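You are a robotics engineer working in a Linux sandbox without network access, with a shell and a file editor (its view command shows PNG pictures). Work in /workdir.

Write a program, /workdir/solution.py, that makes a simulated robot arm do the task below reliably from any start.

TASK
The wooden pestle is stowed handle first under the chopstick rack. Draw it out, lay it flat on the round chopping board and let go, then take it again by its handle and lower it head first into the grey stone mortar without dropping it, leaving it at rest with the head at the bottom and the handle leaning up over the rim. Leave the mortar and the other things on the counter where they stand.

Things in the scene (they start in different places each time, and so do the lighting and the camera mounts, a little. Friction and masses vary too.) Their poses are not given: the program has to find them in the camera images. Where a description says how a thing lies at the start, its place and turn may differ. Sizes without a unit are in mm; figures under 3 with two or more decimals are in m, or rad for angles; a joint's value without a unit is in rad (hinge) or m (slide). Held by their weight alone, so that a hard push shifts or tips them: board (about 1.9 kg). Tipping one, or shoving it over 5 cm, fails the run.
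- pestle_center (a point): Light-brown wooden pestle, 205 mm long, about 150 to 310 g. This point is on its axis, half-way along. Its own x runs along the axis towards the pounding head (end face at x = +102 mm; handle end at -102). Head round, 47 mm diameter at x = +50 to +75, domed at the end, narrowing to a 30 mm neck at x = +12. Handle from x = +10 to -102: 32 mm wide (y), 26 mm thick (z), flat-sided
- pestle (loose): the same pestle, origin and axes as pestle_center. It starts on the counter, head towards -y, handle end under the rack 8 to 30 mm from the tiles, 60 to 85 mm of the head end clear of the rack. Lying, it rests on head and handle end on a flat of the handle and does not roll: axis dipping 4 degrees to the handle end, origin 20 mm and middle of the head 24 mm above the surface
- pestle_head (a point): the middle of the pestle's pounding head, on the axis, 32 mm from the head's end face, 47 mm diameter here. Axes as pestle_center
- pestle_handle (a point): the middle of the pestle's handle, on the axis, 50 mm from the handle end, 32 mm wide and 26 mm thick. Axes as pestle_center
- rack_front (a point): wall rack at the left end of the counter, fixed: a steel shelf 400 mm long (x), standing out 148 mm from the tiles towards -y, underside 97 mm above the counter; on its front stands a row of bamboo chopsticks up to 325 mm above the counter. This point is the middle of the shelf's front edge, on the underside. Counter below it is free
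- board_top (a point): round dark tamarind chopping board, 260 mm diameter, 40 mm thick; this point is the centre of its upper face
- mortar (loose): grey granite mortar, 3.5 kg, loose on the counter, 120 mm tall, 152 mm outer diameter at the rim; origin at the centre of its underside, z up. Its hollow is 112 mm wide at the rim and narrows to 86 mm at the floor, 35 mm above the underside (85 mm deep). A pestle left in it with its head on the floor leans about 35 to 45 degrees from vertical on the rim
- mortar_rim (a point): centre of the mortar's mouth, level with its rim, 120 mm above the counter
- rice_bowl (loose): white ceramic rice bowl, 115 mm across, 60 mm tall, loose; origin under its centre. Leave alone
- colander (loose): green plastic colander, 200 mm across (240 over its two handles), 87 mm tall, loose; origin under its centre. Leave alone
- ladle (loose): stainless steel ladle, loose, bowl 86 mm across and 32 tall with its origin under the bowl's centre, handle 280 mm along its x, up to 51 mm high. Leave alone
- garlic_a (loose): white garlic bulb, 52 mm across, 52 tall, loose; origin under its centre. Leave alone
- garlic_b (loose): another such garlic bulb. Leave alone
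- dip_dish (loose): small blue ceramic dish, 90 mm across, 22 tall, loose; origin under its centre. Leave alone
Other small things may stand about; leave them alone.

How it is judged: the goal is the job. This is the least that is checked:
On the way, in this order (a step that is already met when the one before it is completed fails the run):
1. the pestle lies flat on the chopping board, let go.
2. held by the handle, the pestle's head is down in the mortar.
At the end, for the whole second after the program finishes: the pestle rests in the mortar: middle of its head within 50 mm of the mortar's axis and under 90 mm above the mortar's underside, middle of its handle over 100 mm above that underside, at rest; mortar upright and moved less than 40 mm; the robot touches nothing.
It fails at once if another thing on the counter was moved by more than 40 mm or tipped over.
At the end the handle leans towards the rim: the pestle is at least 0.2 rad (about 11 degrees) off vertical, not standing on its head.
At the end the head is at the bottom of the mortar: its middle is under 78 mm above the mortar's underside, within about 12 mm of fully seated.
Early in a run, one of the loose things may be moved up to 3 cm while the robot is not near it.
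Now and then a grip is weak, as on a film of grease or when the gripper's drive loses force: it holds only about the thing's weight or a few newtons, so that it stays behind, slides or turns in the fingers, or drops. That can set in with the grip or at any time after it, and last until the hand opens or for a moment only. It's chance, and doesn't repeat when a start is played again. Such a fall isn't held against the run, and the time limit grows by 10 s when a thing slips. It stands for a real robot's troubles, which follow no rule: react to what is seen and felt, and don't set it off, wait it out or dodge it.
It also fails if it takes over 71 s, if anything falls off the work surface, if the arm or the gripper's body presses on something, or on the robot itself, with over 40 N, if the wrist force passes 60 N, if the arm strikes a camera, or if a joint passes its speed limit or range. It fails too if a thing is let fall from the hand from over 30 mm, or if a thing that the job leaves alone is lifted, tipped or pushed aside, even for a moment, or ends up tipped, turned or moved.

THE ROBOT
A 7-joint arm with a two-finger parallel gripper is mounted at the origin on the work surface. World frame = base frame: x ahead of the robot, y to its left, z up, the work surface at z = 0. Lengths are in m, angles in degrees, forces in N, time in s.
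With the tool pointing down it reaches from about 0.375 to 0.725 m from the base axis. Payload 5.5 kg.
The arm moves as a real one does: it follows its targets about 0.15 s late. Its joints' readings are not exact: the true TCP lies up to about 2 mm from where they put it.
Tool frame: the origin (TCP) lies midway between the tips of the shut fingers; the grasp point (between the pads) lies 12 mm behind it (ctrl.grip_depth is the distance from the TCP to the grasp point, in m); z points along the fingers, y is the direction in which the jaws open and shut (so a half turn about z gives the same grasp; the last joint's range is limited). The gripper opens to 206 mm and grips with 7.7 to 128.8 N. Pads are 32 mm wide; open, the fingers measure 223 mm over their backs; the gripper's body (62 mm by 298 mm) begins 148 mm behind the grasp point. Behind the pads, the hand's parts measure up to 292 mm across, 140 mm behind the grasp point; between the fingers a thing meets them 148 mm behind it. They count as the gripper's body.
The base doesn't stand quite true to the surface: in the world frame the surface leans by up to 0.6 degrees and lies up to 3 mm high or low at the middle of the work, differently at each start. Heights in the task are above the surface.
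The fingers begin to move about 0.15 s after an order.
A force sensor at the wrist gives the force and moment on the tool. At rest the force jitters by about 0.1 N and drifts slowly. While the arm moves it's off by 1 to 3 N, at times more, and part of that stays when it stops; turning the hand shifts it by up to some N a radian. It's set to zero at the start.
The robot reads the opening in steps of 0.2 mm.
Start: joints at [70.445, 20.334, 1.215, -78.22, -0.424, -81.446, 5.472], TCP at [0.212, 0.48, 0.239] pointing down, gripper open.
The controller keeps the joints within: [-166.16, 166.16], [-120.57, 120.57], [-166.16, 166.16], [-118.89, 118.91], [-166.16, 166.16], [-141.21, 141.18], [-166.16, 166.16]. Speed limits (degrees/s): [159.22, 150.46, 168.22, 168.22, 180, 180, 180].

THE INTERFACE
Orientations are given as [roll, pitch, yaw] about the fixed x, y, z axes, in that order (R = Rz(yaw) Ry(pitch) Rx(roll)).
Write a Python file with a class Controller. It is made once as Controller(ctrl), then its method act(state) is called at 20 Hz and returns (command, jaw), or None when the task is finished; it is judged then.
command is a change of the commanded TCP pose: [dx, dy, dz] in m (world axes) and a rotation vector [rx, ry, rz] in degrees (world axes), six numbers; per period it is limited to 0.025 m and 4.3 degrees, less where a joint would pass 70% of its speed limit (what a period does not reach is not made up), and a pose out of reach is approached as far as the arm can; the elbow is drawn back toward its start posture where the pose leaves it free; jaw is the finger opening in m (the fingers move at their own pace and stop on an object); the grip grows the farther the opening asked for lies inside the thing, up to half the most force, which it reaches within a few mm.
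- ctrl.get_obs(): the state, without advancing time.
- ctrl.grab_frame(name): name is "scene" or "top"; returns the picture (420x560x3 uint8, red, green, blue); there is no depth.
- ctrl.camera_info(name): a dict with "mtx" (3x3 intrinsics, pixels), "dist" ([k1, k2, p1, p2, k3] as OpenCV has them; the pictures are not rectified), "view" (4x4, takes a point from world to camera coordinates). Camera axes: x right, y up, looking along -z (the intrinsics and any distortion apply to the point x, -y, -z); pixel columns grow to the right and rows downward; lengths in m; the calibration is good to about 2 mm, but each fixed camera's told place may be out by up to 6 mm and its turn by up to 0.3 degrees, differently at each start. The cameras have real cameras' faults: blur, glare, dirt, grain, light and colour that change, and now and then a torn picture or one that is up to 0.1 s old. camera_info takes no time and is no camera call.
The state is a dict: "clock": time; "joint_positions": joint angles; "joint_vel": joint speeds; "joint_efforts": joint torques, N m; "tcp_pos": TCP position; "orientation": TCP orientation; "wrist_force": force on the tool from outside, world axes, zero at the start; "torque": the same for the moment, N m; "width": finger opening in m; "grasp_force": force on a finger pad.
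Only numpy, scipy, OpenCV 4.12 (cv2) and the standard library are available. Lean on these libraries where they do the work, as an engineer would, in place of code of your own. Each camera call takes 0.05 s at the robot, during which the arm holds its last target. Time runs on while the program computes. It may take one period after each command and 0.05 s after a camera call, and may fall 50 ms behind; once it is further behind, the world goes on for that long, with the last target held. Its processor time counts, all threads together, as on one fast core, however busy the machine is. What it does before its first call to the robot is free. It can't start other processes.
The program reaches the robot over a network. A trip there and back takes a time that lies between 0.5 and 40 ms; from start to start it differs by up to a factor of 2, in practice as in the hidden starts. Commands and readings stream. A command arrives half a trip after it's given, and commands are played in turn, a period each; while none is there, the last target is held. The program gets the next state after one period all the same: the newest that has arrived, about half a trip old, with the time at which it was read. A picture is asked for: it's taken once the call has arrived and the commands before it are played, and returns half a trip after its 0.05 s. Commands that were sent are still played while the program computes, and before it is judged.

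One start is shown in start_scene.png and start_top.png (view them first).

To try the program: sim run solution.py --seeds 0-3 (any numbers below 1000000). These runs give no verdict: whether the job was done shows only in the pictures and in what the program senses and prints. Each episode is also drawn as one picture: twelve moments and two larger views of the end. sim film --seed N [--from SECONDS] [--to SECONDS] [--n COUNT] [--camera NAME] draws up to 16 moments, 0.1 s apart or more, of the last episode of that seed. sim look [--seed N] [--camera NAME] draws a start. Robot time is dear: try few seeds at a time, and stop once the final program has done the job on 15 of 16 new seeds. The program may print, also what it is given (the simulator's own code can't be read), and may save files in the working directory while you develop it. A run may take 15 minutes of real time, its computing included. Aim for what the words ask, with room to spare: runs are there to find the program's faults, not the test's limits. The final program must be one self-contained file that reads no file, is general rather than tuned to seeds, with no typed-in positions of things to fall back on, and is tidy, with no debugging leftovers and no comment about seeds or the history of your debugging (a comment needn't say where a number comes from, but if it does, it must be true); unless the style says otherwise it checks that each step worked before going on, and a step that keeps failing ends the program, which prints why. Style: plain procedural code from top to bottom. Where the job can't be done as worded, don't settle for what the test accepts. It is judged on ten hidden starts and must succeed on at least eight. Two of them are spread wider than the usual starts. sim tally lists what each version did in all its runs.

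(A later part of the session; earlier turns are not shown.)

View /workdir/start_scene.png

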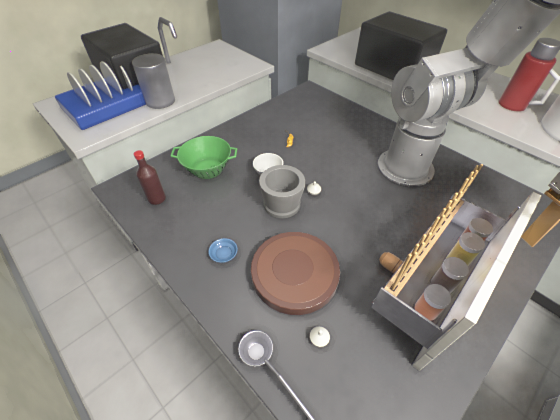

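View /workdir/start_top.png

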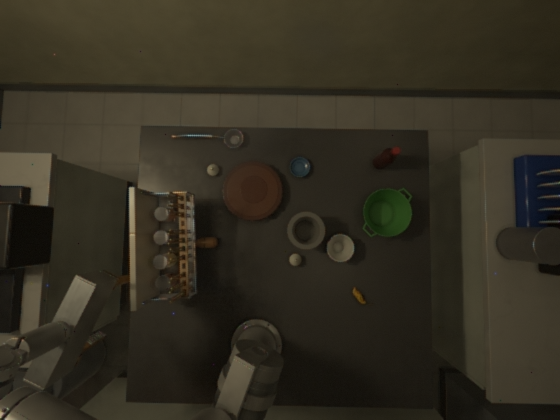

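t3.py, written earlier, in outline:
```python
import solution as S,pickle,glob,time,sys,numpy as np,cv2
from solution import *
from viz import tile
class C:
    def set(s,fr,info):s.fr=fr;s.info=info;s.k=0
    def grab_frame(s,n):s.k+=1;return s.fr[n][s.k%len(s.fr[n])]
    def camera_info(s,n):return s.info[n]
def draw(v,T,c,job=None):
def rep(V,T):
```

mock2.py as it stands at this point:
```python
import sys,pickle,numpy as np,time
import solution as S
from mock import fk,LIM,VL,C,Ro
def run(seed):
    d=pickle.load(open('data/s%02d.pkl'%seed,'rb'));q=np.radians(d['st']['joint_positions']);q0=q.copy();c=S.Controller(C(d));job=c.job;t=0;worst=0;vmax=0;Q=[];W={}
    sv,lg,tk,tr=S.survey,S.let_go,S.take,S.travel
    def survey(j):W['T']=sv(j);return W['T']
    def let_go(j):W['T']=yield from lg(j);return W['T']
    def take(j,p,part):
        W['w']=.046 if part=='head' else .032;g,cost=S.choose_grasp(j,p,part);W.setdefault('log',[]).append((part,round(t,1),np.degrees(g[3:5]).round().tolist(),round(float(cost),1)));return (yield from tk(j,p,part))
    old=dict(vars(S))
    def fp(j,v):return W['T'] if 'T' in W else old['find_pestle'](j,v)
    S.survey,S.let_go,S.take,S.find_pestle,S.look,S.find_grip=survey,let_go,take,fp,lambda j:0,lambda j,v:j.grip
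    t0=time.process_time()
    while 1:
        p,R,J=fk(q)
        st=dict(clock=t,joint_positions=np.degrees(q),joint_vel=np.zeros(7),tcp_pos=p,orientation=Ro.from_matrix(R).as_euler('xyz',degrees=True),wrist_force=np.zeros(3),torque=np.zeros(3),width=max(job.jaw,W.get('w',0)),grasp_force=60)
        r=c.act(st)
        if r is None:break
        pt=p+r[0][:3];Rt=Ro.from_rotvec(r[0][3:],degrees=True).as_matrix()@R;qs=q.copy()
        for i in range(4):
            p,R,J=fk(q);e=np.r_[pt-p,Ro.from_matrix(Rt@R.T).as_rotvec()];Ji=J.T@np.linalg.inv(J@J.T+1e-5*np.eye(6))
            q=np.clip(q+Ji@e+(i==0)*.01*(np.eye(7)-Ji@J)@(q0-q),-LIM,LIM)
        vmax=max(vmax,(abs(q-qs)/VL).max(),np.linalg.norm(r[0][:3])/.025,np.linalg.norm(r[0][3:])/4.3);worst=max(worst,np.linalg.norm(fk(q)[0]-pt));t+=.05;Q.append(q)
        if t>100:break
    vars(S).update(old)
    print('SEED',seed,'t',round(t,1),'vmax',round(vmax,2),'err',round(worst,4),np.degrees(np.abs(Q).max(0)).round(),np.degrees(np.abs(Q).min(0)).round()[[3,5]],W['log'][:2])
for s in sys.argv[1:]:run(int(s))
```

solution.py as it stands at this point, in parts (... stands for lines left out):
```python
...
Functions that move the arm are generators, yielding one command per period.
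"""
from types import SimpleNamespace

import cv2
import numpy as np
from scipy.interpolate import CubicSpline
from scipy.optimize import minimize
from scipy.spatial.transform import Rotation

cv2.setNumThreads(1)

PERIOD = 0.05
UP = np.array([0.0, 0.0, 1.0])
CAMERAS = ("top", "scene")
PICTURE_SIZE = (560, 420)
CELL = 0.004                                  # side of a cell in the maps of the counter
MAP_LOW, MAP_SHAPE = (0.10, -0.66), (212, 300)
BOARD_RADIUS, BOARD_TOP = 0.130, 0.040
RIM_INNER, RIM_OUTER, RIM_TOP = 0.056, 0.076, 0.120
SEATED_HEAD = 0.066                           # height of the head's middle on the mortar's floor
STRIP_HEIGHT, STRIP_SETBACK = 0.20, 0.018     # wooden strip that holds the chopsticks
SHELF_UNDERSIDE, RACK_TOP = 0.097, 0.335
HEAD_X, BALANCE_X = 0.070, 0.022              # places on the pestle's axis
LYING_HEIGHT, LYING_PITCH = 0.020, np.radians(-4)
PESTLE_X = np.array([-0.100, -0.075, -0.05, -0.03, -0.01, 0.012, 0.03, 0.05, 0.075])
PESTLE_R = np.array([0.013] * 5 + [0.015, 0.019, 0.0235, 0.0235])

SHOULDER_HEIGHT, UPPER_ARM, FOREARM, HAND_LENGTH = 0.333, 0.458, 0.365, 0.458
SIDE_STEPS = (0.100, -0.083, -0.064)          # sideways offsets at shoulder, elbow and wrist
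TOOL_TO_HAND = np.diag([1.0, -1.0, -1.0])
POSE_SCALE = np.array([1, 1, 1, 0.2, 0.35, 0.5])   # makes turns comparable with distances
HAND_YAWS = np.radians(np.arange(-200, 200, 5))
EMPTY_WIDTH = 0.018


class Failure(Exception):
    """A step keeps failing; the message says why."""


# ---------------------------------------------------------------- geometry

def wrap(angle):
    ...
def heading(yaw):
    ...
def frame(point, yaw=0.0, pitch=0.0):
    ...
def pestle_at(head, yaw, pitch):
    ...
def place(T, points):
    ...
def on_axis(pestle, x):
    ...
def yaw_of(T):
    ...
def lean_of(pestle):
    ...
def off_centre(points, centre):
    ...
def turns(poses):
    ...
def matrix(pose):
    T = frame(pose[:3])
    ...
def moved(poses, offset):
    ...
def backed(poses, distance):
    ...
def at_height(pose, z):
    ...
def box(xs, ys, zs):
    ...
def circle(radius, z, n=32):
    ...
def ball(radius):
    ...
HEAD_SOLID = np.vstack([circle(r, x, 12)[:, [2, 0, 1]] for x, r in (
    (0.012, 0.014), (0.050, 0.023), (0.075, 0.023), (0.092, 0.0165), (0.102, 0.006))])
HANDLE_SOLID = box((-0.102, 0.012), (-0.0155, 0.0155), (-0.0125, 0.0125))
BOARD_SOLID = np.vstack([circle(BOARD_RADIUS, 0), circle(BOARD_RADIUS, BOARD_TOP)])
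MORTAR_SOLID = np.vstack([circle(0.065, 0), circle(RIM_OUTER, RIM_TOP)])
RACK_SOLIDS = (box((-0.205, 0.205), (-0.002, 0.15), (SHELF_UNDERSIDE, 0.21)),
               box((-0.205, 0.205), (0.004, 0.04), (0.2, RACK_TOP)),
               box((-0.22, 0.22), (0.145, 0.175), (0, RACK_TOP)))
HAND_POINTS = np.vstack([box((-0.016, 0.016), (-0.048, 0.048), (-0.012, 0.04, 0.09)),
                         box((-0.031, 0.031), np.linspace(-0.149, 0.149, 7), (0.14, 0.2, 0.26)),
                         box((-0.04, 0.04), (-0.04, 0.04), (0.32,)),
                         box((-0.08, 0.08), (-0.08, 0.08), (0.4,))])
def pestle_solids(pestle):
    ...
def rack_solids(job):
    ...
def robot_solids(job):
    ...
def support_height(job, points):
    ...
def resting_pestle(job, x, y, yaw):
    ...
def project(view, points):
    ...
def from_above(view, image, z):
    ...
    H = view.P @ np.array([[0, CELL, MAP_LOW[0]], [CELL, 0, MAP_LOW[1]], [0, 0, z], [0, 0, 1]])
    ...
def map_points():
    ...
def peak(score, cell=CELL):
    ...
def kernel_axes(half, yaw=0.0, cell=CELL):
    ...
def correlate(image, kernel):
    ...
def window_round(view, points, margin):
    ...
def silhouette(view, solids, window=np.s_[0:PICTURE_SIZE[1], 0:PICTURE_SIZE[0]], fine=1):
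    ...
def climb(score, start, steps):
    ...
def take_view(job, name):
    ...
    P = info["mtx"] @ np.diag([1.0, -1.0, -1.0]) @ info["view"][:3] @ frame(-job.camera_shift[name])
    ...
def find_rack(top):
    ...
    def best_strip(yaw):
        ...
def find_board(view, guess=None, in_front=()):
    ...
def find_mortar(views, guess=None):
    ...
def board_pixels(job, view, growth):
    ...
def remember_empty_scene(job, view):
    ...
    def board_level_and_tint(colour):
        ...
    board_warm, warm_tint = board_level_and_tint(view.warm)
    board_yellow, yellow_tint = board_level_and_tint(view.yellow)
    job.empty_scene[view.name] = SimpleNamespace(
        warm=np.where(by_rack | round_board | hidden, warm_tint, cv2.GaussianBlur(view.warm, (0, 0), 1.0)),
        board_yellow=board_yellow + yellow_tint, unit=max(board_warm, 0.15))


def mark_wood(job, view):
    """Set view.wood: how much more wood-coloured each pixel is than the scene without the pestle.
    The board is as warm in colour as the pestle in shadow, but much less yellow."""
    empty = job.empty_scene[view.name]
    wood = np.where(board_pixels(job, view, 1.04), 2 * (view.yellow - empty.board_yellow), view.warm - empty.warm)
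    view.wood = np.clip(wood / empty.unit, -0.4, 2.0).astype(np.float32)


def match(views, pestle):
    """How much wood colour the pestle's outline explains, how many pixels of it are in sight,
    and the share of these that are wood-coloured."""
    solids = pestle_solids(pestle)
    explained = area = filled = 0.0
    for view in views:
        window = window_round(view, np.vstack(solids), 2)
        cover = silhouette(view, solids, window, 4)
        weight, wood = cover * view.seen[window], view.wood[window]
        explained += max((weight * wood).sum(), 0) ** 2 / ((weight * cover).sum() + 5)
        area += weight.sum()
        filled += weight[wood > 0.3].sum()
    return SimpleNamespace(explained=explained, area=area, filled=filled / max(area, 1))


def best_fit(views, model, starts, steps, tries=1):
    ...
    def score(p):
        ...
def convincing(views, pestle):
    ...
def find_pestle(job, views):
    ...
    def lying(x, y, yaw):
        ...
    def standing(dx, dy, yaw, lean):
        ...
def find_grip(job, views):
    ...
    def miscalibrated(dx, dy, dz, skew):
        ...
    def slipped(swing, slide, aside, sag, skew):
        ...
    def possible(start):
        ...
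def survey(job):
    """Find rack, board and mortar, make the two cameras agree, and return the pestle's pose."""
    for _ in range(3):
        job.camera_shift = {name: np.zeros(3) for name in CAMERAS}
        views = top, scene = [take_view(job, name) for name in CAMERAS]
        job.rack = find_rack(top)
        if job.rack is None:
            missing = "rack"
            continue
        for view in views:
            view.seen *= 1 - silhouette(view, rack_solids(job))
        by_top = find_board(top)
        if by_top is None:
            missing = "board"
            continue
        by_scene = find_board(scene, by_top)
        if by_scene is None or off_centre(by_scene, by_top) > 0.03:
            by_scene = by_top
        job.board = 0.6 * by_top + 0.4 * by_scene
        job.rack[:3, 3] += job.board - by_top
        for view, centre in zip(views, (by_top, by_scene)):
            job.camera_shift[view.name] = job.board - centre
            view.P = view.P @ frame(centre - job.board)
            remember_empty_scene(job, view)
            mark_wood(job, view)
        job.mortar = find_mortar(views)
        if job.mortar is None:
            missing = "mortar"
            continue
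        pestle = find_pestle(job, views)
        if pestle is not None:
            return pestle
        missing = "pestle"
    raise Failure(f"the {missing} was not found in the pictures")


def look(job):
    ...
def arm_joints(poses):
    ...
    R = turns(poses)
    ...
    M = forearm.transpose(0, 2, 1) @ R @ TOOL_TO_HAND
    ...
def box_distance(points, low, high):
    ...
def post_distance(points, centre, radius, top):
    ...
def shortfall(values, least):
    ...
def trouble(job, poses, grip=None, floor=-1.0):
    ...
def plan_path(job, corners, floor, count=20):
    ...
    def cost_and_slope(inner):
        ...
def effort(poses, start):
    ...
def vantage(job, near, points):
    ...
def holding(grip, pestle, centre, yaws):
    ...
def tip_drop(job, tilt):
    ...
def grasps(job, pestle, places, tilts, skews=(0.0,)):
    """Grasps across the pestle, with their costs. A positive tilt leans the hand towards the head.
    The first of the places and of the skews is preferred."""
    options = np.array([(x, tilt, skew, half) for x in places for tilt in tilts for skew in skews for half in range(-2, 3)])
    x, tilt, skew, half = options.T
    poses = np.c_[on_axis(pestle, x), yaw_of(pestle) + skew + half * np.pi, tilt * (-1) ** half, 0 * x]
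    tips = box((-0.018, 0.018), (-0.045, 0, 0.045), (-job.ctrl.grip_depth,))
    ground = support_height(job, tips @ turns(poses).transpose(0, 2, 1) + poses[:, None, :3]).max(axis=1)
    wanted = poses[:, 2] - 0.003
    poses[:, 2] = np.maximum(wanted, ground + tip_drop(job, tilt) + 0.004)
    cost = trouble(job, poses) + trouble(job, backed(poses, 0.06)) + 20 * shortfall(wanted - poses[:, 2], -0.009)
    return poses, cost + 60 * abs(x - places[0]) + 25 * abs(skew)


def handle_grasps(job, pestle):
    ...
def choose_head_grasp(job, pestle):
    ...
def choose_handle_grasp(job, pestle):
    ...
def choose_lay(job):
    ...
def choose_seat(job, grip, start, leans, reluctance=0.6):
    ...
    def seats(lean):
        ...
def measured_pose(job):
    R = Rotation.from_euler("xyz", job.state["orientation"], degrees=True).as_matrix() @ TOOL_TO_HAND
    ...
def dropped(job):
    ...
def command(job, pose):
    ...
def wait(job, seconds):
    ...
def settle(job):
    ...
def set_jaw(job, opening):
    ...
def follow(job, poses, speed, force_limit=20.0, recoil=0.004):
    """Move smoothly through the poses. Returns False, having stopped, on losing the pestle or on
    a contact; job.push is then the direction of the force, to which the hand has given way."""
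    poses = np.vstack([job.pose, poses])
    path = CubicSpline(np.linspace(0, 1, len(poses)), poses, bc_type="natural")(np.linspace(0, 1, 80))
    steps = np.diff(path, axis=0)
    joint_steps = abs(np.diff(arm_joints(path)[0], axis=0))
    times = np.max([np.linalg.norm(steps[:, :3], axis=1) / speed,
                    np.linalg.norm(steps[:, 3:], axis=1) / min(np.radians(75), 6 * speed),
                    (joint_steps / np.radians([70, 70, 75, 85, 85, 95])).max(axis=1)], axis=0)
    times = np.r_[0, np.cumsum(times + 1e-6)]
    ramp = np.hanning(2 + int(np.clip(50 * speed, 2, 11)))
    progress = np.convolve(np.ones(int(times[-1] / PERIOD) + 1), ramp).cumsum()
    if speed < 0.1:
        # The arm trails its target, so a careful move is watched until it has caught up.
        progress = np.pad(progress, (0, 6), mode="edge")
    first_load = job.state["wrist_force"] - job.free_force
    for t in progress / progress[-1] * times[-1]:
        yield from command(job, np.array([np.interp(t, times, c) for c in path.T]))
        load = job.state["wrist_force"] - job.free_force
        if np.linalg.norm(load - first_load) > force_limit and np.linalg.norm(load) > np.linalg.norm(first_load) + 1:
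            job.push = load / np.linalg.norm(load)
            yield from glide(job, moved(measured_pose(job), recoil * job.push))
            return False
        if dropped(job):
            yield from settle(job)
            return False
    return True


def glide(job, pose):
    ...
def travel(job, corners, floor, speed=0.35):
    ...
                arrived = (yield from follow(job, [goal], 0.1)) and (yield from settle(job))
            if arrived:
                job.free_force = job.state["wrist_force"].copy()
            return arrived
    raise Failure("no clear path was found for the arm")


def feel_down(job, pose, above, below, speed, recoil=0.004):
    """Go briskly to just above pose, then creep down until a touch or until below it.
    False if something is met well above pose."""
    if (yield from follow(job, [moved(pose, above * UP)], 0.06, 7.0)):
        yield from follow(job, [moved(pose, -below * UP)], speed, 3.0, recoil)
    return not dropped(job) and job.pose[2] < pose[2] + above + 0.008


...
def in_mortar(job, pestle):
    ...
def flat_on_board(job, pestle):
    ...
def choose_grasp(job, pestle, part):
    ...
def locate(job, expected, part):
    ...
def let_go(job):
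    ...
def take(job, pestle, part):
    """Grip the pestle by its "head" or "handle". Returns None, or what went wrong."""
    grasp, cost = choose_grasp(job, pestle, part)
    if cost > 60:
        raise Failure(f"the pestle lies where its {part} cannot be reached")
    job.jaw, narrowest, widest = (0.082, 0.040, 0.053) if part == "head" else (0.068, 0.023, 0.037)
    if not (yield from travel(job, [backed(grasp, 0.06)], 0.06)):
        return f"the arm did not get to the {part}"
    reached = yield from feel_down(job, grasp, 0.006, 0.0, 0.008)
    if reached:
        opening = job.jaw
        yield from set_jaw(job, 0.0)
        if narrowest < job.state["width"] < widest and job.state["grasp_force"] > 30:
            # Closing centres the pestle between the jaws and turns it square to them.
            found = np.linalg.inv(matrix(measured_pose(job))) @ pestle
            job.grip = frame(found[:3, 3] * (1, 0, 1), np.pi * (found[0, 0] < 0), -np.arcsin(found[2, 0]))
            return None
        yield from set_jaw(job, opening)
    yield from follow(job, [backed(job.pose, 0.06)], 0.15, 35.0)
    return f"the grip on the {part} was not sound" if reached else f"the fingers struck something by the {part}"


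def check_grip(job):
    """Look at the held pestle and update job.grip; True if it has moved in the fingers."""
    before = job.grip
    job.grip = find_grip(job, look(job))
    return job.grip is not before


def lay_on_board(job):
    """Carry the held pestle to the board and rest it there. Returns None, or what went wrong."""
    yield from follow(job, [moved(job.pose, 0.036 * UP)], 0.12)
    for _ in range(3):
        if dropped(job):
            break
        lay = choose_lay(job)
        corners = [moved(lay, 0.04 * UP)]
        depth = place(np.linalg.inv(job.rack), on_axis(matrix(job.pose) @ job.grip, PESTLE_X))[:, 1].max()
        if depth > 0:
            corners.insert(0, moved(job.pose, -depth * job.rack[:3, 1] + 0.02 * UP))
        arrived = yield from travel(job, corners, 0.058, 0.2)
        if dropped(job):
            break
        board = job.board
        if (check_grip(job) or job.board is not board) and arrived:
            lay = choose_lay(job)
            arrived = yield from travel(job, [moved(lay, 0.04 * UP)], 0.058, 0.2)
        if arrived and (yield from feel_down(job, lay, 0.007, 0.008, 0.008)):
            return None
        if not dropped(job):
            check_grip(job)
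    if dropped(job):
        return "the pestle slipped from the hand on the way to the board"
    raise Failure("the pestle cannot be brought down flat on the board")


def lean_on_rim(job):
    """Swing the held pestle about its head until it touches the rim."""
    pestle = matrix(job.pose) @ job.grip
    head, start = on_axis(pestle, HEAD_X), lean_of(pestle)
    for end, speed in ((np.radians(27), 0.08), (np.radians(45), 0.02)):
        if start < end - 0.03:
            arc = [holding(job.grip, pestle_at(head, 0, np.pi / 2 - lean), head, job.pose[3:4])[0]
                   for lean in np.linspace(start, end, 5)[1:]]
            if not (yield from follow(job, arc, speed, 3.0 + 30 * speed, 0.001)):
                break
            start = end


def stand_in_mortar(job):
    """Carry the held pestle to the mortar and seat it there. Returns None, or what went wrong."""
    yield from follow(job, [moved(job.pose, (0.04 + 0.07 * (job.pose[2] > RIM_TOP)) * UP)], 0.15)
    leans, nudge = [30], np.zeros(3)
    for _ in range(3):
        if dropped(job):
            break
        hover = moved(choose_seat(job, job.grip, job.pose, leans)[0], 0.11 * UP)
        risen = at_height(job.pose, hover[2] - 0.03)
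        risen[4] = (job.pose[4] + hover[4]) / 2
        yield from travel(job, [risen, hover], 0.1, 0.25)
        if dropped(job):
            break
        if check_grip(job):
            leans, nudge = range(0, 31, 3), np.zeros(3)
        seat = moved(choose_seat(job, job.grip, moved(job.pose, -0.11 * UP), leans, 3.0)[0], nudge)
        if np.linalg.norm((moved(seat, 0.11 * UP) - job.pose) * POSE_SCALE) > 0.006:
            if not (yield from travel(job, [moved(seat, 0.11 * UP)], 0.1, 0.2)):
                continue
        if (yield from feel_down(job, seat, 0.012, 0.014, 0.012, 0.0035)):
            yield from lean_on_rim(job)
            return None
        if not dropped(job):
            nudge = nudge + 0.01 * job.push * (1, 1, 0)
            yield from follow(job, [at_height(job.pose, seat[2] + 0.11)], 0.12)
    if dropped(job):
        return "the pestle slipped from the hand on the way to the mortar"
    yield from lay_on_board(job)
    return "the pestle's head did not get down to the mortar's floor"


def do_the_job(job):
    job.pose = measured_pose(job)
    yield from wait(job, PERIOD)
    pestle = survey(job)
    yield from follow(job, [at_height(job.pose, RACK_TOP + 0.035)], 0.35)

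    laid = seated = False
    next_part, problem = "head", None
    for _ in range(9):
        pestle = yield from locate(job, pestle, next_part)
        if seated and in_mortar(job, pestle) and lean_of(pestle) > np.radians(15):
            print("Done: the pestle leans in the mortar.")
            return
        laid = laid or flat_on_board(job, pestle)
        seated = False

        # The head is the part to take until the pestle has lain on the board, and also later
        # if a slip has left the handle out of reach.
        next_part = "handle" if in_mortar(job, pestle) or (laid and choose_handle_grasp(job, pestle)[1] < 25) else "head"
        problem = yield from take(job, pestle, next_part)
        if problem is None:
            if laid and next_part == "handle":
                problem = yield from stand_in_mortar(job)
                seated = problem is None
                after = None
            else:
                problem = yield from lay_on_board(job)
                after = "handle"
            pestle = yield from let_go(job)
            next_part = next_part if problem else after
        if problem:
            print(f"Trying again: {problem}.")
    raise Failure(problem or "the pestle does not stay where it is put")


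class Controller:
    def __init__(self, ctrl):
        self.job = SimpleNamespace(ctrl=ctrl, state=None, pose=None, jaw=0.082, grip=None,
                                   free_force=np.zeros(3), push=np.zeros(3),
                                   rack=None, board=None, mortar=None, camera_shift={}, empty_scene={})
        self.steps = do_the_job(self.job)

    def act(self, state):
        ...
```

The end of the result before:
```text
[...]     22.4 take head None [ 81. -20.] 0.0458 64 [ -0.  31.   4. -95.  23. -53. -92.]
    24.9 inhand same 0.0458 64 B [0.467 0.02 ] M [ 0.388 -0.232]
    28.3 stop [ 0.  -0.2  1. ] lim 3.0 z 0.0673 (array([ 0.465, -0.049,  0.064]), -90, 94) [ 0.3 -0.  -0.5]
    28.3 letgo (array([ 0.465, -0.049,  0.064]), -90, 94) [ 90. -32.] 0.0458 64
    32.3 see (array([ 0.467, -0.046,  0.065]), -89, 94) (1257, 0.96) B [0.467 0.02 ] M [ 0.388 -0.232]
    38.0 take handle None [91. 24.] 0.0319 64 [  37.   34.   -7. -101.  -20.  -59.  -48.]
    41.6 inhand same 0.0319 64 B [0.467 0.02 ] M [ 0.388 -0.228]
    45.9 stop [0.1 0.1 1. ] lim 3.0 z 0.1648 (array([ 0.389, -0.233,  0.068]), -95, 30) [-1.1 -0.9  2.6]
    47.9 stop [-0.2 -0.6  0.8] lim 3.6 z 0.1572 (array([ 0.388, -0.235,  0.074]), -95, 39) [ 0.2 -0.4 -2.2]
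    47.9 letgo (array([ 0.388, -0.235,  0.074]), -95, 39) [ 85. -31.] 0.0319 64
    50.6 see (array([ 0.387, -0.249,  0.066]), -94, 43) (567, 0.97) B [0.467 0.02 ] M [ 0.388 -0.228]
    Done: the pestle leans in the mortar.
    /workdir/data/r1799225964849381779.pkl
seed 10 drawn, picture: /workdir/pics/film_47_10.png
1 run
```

```bash
cd /workdir; python3 - <<'E'
import pickle,numpy as np,cv2
import solution as S
from types import SimpleNamespace as N
np.set_printoptions(suppress=True,linewidth=200,precision=1)
L=pickle.load(open('data/d019.pkl','rb'))['log']
for st,p,j in L:
    if 46.4<st['clock']<48.2:
        m=S.measured_pose(N(state=st,ctrl=N(grip_depth=.0115)));print(round(st['clock'],2),p[:3]*1e3,(m-p)[:3]*1e3,st['wrist_force'],st['torque'],np.degrees(m[4]).round(1))
R=pickle.load(open('data/d017.pkl','rb'))['rec']
a=cv2.resize(np.mean(R[0]['fr']['scene'],0).astype(np.uint8)[120:320,380:560,::-1],(540,600))
R=pickle.load(open('data/d016.pkl','rb'))['rec']
b=[cv2.resize(np.mean(R[k]['fr']['scene'],0).astype(np.uint8)[150:310,200:344,::-1],(540,600),interpolation=cv2.INTER_CUBIC) for k in(2,3)]
cv2.imwrite('m1.png',np.hstack([a]+b))
E
```

View /workdir/m1.png

```text
46.45 [ 692.1 -174.2  173.8] [0.2 0.3 3.1] [-0.6 -0.1 -1.3] [-1.4  1.   0. ] -40.1
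46.5 [ 692.1 -174.2  173.2] [0.2 0.4 2.9] [-0.4 -0.4 -1.1] [-1.4  1.  -0. ] -40.1
46.55 [ 692.1 -174.2  172.6] [0.2 0.4 2.8] [-0.1 -0.3 -1.2] [-1.4  1.   0. ] -40.1
46.6 [ 692.1 -174.2  172. ] [0.2 0.4 2.8] [ 0.2 -0.1 -1. ] [-1.4  1.   0. ] -40.1
46.65 [ 692.1 -174.2  171.4] [0.2 0.4 2.8] [ 0.4  0.4 -1.3] [-1.4  1.  -0. ] -40.1
46.7 [ 692.1 -174.2  170.8] [0.2 0.4 2.8] [-0.2 -0.  -1.2] [-1.5  1.   0. ] -40.1
46.75 [ 692.1 -174.2  170.2] [0.3 0.6 2.9] [ 0.4 -0.2 -1. ] [-1.4  1.   0. ] -40.1
46.8 [ 692.1 -174.2  169.6] [0.4 0.7 3. ] [ 0.2 -0.1 -1. ] [-1.4  1.   0. ] -40.1
46.85 [ 692.1 -174.2  169. ] [0.4 0.7 3. ] [-0.1 -0.3 -1.3] [-1.4  1.   0. ] -40.1
46.9 [ 692.6 -172.9  175. ] [-0.1 -0.5 -3.5] [-0.   0.5  3.8] [-0.6  0.6  0. ] -40.2
46.95 [ 692.6 -172.9  175. ] [ 0.2 -0.2 -3.7] [-0.7  1.   6.6] [-0.3  0.6  0.1] -40.2
47.0 [ 692.6 -172.9  175. ] [ 0.2 -0.1 -3.8] [-0.9  0.5  6.3] [-0.6  0.7  0.1] -40.2
47.05 [ 692.6 -172.9  175. ] [ 0.3 -0.1 -3.8] [-0.7  0.1  7. ] [-0.5  0.7  0.1] -40.2
47.1 [ 692.6 -172.9  175. ] [ 0.3 -0.1 -3.8] [ 0.  -0.3  6.8] [-0.7  0.5 -0. ] -40.2
47.15 [ 692.6 -172.9  175. ] [ 0.3 -0.1 -3.8] [ 0.5 -0.6  6.7] [-0.7  0.3 -0.1] -40.2
47.2 [ 692.6 -172.9  175. ] [ 0.3 -0.1 -3.8] [ 0.7 -0.7  6.8] [-0.8  0.2 -0.1] -40.2
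47.25 [ 692.6 -172.9  175. ] [ 0.3 -0.1 -3.8] [ 0.8 -0.6  6.7] [-0.8  0.2 -0.1] -40.2
47.3 [ 692.6 -172.9  175. ] [ 0.3 -0.1 -3.8] [ 0.8 -0.9  6.7] [-0.8  0.1 -0.1] -40.2
47.35 [ 692.8 -172.7  174.8] [ 0.1 -0.4 -3.6] [ 1.  -0.7  6.7] [-0.9  0.1 -0.1] -40.2
47.4 [ 693.1 -172.2  174.4] [-0.3 -0.9 -3.2] [ 0.9 -0.9  6.7] [-0.9  0.1 -0.1] -40.2
47.45 [ 693.5 -171.7  174. ] [-0.6 -1.4 -2.9] [ 1.2 -0.8  6.6] [-0.9  0.  -0.2] -40.2
47.5 [ 693.8 -171.2  173.7] [-0.9 -1.9 -2.4] [ 1.2 -1.2  6.5] [-1.   0.1 -0.2] -40.2
47.55 [ 694.2 -170.7  173.3] [-1.3 -2.4 -2.1] [ 1.2 -1.8  7.5] [-0.9 -0.1 -0.2] -40.2
47.6 [ 692.9 -172.7  171.9] [-0.2  0.1 -1. ] [ 1.8 -1.1 10.4] [-0.5 -0.5 -0.2] -40.1
47.65 [ 692.9 -172.7  171.9] [-0.3  0.5 -1.4] [ 2.3 -0.5 12.3] [-0.1 -0.8 -0.2] -39.9
47.7 [ 692.9 -172.7  171.9] [-0.3  1.  -1.6] [ 0.9 -1.7  7.6] [-1.2  0.3 -0.1] -39.7
47.75 [ 692.9 -172.7  171.9] [-0.2  1.  -1.6] [ 0.1  1.3 11.6] [0.3 0.2 0.1] -39.7
47.8 [ 692.9 -172.7  171.9] [-0.2  0.2 -1.1] [-1.3  0.4  5.4] [-0.6  0.9  0.1] -39.8
47.85 [ 692.9 -172.7  171.9] [-0.1 -1.  -0.6] [-0.6  0.2  1.8] [-1.   0.8  0. ] -39.9
47.9 [ 692.9 -172.7  171.9] [-0.3 -2.  -0.3] [-0.2 -0.3  0.8] [-1.2  0.9  0. ] -40.0
47.95 [ 692.9 -172.7  171.9] [-0.4 -2.6 -0.3] [-0.3 -0.6  0.3] [-1.2  0.9  0. ] -40.0
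48.0 [ 692.9 -172.7  171.9] [-0.4 -2.7 -0.3] [-0.1 -0.4  0. ] [-1.3  1.   0. ] -40.0
48.05 [ 692.9 -172.7  171.9] [-0.4 -2.6 -0.2] [ 0.1 -0.5 -0.4] [-1.4  1.   0. ] -40.0
48.1 [ 692.9 -172.7  171.9] [-0.3 -2.6 -0.2] [-0.2 -0.8 -0.2] [-1.4  1.   0. ] -40.0
48.15 [ 692.9 -172.7  171.9] [-0.2 -2.3 -0.2] [ 0.1 -0.7 -0. ] [-1.4  1.  -0. ] -40.0
```

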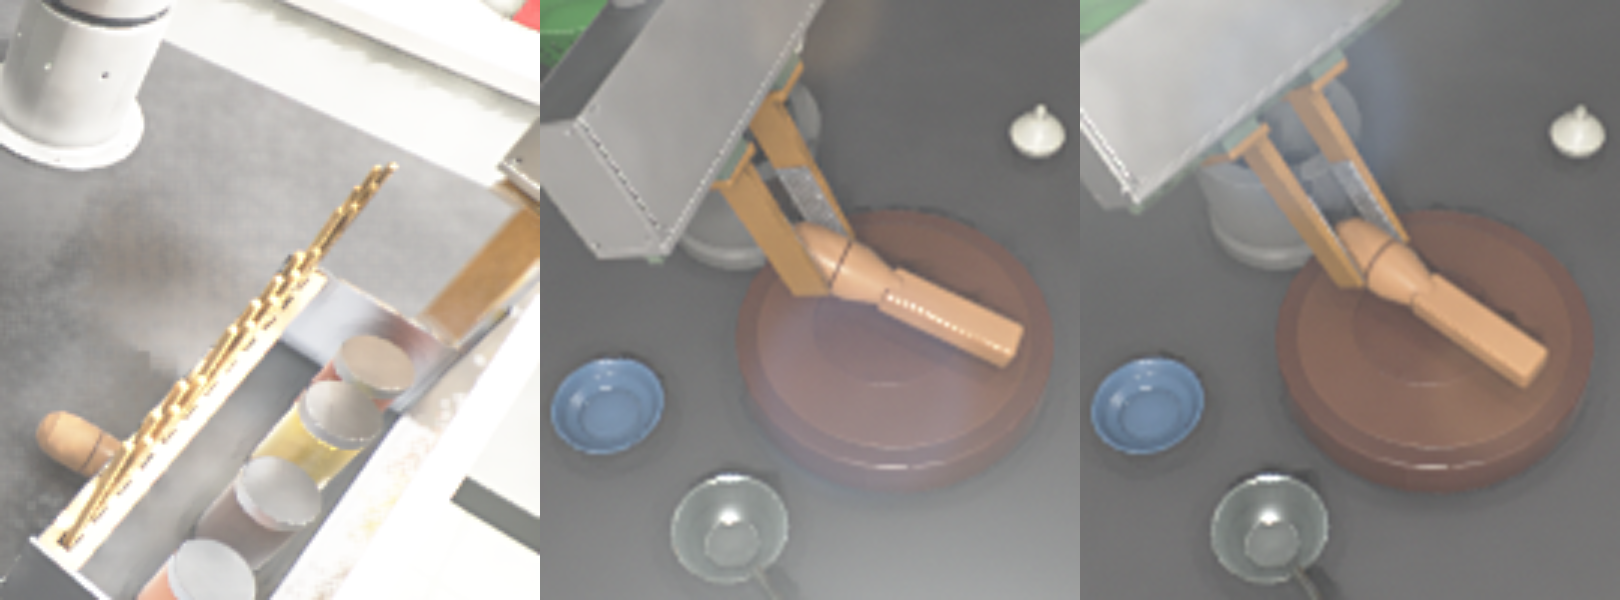

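```bash
cd /workdir; python3 - <<'E'
s=open('solution.py').read()
def sub(a,b,new):
    global s
    i=s.index(a);j=s.index(b,i);s=s[:i]+new+s[j:]
def rep(a,b):
    global s
    assert a in s,a
    s=s.replace(a,b)
rep("        if np.linalg.norm(load - first_load) > force_limit and np.linalg.norm(load) > np.linalg.norm(first_load) + 1:",
"        growing = np.linalg.norm(load) > np.linalg.norm(first_load) + 1\n        if growing and np.linalg.norm((load - first_load) / force_limit) > 1:")
rep("follow(job, arc, speed, 3.0 + 30 * speed, 0.001)","follow(job, arc, speed, (limit, limit, 10.0), 0.001)")
rep("for end, speed in ((np.radians(27), 0.08), (np.radians(45), 0.02)):","for end, speed, limit in ((np.radians(27), 0.08, 5.0), (np.radians(44), 0.02, 3.0)):")
sub("def feel_down","# ------",'''def feel_down(job, pose, above, below, speed):
    """Go briskly to just above pose, then creep down until a touch or until below it.
    Returns how far above pose the hand has stopped."""
    if (yield from follow(job, [moved(pose, above * UP)], 0.055, 7.0)):
        yield from follow(job, [moved(pose, -below * UP)], speed, 3.0)
    return measured_pose(job)[2] - pose[2]


''')
sub("    reached = yield from feel_down(job, grasp","def check_grip",'''    if (yield from feel_down(job, grasp, 0.006, 0.0, 0.008)) > 0.012:
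        problem = f"the fingers struck something by the {part}"
    else:
        problem = f"the grip on the {part} was not sound"
        for _ in range(2):
            yield from set_jaw(job, 0.0)
            fits = narrowest < job.state["width"] < widest
            if fits and job.state["grasp_force"] > 30:
                # Closing centres the pestle between the jaws and turns it square to them.
                found = np.linalg.inv(matrix(measured_pose(job))) @ pestle
                job.grip = frame(found[:3, 3] * (1, 0, 1), np.pi * (found[0, 0] < 0), -np.arcsin(found[2, 0]))
                return None
            yield from set_jaw(job, opening)
            if not fits:
                break
    yield from follow(job, [backed(job.pose, 0.06)], 0.15)
    return problem


''')
rep('''    job.jaw, narrowest, widest = (0.082, 0.040, 0.053) if part == "head" else (0.068, 0.023, 0.037)
''','''    opening, narrowest, widest = JAW_WIDTHS[part]
    job.jaw = opening
''')
rep("EMPTY_WIDTH = 0.018\n",'''EMPTY_WIDTH = 0.018
JAW_WIDTHS = {"head": (0.082, 0.040, 0.053),  # open, then the least and the most for a sound grip
              "handle": (0.068, 0.023, 0.037)}
''')
sub("def lay_on_board","def lean_on_rim",'''def lay_on_board(job):
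    """Carry the held pestle to the board and rest it there. Returns None, or what went wrong."""
    yield from follow(job, [moved(job.pose, 0.036 * UP)], 0.12)
    first_grip = job.grip
    for _ in range(4):
        if dropped(job):
            break
        lay, board = choose_lay(job), job.board
        corners = [moved(lay, 0.04 * UP)]
        depth = place(np.linalg.inv(job.rack), on_axis(matrix(job.pose) @ job.grip, PESTLE_X))[:, 1].max()
        if depth > 0:
            corners.insert(0, moved(job.pose, -depth * job.rack[:3, 1] + 0.02 * UP))
        arrived = yield from travel(job, corners, 0.058, 0.2)
        if dropped(job):
            break
        if (check_grip(job) or job.board is not board) and arrived:
            lay = choose_lay(job)
            arrived = yield from travel(job, [moved(lay, 0.04 * UP)], 0.058, 0.2)
        if not arrived:
            continue
        early = yield from feel_down(job, lay, 0.008 if job.grip is first_grip else 0.02, 0.008, 0.009)
        if dropped(job):
            break
        if early < 0.016:
            return None
        # The free end has touched first, so it hangs lower than was thought.
        job.grip = frame((0, 0, 0), 0, np.sign(job.grip[0, 3]) * early / 0.16) @ job.grip
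    if dropped(job):
        return "the pestle slipped from the hand on the way to the board"
    raise Failure("the pestle cannot be brought down flat on the board")


''')
rep('''        if (yield from feel_down(job, seat, 0.012, 0.014, 0.012, 0.0035)):
            yield from lean_on_rim(job)
            return None
        if not dropped(job):
            nudge = nudge + 0.01 * job.push * (1, 1, 0)
            yield from follow(job, [at_height(job.pose, seat[2] + 0.11)], 0.12)
''','''        early = yield from feel_down(job, seat, 0.013 if job.grip is first_grip else 0.022, 0.015, 0.013)
        if dropped(job):
            break
        if early < 0.02:
            yield from lean_on_rim(job)
            return None
        nudge = nudge + 0.01 * job.push * (1, 1, 0)
        yield from follow(job, [at_height(job.pose, seat[2] + 0.11)], 0.12)
''')
rep("    leans, nudge = [30], np.zeros(3)\n","    first_grip, leans, nudge = job.grip, [30], np.zeros(3)\n")
rep('''    job.pose = measured_pose(job)
    yield from wait(job, PERIOD)
    pestle = survey(job)
    yield from follow(job, [at_height(job.pose, RACK_TOP + 0.035)], 0.35)
''','''    job.pose, job.jaw = measured_pose(job), job.state["width"]
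    pestle = survey(job)
    yield from rise_from_start(job)
''')
rep("def do_the_job",'''def rise_from_start(job):
    """Rise above the rack before narrowing the jaws, since the tiles may stand between the fingers."""
    for _ in range(3):
        if (yield from follow(job, [at_height(job.pose, RACK_TOP + 0.035)], 0.3, 12.0)):
            job.jaw = JAW_WIDTHS["head"][0]
            yield from wait(job, 0.2)
            return
    raise Failure("the hand cannot rise from its start")


def do_the_job''')
rep("jaw=0.082","jaw=None")
rep("push=np.zeros(3),\n","push=np.zeros(3), clutter=np.zeros(MAP_SHAPE),\n")
rep("def match(views",'''def find_clutter(job, top):
    """Map that is near 1 on and close to the small things on the counter, which are lighter than it."""
    light = cv2.GaussianBlur(from_above(top, top.rgb.max(axis=2), 0.04), (0, 0), 1.0)
    counter = cv2.medianBlur(np.clip(light * 80, 0, 255).astype(np.uint8), 61) / 80
    known = (top.wood > 0.3) | board_pixels(job, top, 1.08) | (top.seen == 0)
    known = cv2.dilate(from_above(top, known.astype(np.float32), 0.04), np.ones((3, 3)))
    things = ((light > counter + 0.4) & (known == 0)).astype(np.float32)
    return cv2.GaussianBlur(cv2.dilate(things, np.ones((3, 3))), (0, 0), 1.5)


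def match(views''')
rep('''        mark_wood(job, view)
    return views''','''        mark_wood(job, view)
    if job.grip is None:
        job.clutter = find_clutter(job, views[0])
    return views''')
rep('''    ground = support_height(job, tips @ turns(poses).transpose(0, 2, 1) + poses[:, None, :3]).max(axis=1)
''','''    tips = tips @ turns(poses).transpose(0, 2, 1) + poses[:, None, :3]
    ground = support_height(job, tips).max(axis=1)
    cells = np.moveaxis((tips[..., :2] - MAP_LOW) / CELL, -1, 0)
    crowded = map_coordinates(job.clutter, cells, order=1).max(axis=1) * (poses[:, 2] < 0.1)
''')
rep("    return poses, cost + 60 *","    return poses, cost + 30 * crowded + 60 *")
rep("box((-0.018, 0.018), (-0.045, 0, 0.045), (-job","box((-0.018, 0, 0.018), (-0.045, 0, 0.045), (-job")
rep("from scipy.optimize","from scipy.ndimage import map_coordinates\nfrom scipy.optimize")
open('solution.py','w').write(s)
E
cat > t4.py <<'E'
from t3 import *
import t3
a=[]
for f in sorted(glob.glob('data/d*.pkl'))+sorted(glob.glob('data/b*.pkl'))[:7]:
    R=pickle.load(open(f,'rb'))['rec'];c=C();job=Controller(c).job
    for k,r in enumerate(R):
        c.set(r['fr'],r['info']);job.state=r['st'];job.grip=r['grip']
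        if k==0:survey(job);continue
        V=look(job)
        if k==1 or (f.endswith('d018.pkl') and k==4):
            im=np.clip(from_above(V[0],V[0].rgb,.04)*80,0,255);im[...,0]=np.maximum(im[...,0],job.clutter*255);im[...,2]=np.maximum(im[...,2],job.clutter*255);a.append(cv2.resize(im.astype(np.uint8)[::-1,::-1,::-1],None,fx=1.5,fy=1.5))
cv2.imwrite('m1.png',tile(a,4))
E
python3 t4.py
cat > mock3.py <<'E'
import sys,pickle,numpy as np
import solution as S
src=open('mock2.py').read().split('for s in sys.argv')[0].replace("'data/s%02d.pkl'%seed","'data/s%02d.pkl'%(seed%20)").replace("W['T']=sv(j);","W['T']=synth(j,seed);")
def synth(j,seed):
    r=np.random.default_rng(seed);j.empty_scene={}
    while 1:
        yaw=np.radians(r.uniform(-42,25));c=np.array([r.uniform(.42,.68),r.uniform(.22,.38),0]);rack=S.frame(c,yaw)
        T=rack@S.frame((r.uniform(-.11,.11),-r.uniform(.06,.085),0),-np.pi/2+r.uniform(-.3,.3))@S.frame((-.102,0,.02),0,S.LYING_PITCH)
        b=np.array([r.uniform(.38,.72),r.uniform(-.18,.08),0]);m=np.array([r.uniform(.28,.7),r.uniform(-.5,-.15),0]);h=S.on_axis(T,.07)
        if .45<np.hypot(*h[:2])<.72 and S.off_centre(h,b)>.17 and S.off_centre(m,b)>.22 and .4<np.hypot(*m[:2])<.76 and S.place(np.linalg.inv(rack),b)[1]<-.19:break
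    j.rack,j.board,j.mortar=rack,b,m;print('   head',h[:2],np.hypot(*h[:2]).round(2),np.degrees([S.yaw_of(T),yaw]).round(),'b',b[:2],'m',m[:2]);return T
exec(src)
for s in range(int(sys.argv[1]),int(sys.argv[2])):run(s)
E
for i in 0 1 2 3; do python3 mock3.py $((100+i*15)) $((115+i*15)) > mk$i.log 2>&1 & done; wait; cat mk?.log | grep -v Done | paste - - | cut -c1-300 | sed 's/  */ /g'
```

View /workdir/m1.png

```text
Traceback (most recent call last):	 File "/workdir/mock3.py", line 13, in <module>
 File "<string>", line 17, in run	TypeError: '>' not supported between instances of 'int' and 'NoneType'
Traceback (most recent call last):	 File "/workdir/mock3.py", line 13, in <module>
 File "<string>", line 17, in run	TypeError: '>' not supported between instances of 'int' and 'NoneType'
Traceback (most recent call last):	 File "/workdir/mock3.py", line 13, in <module>
 File "<string>", line 17, in run	TypeError: '>' not supported between instances of 'int' and 'NoneType'
Traceback (most recent call last):	 File "/workdir/mock3.py", line 13, in <module>
 File "<string>", line 17, in run	TypeError: '>' not supported between instances of 'int' and 'NoneType'
```

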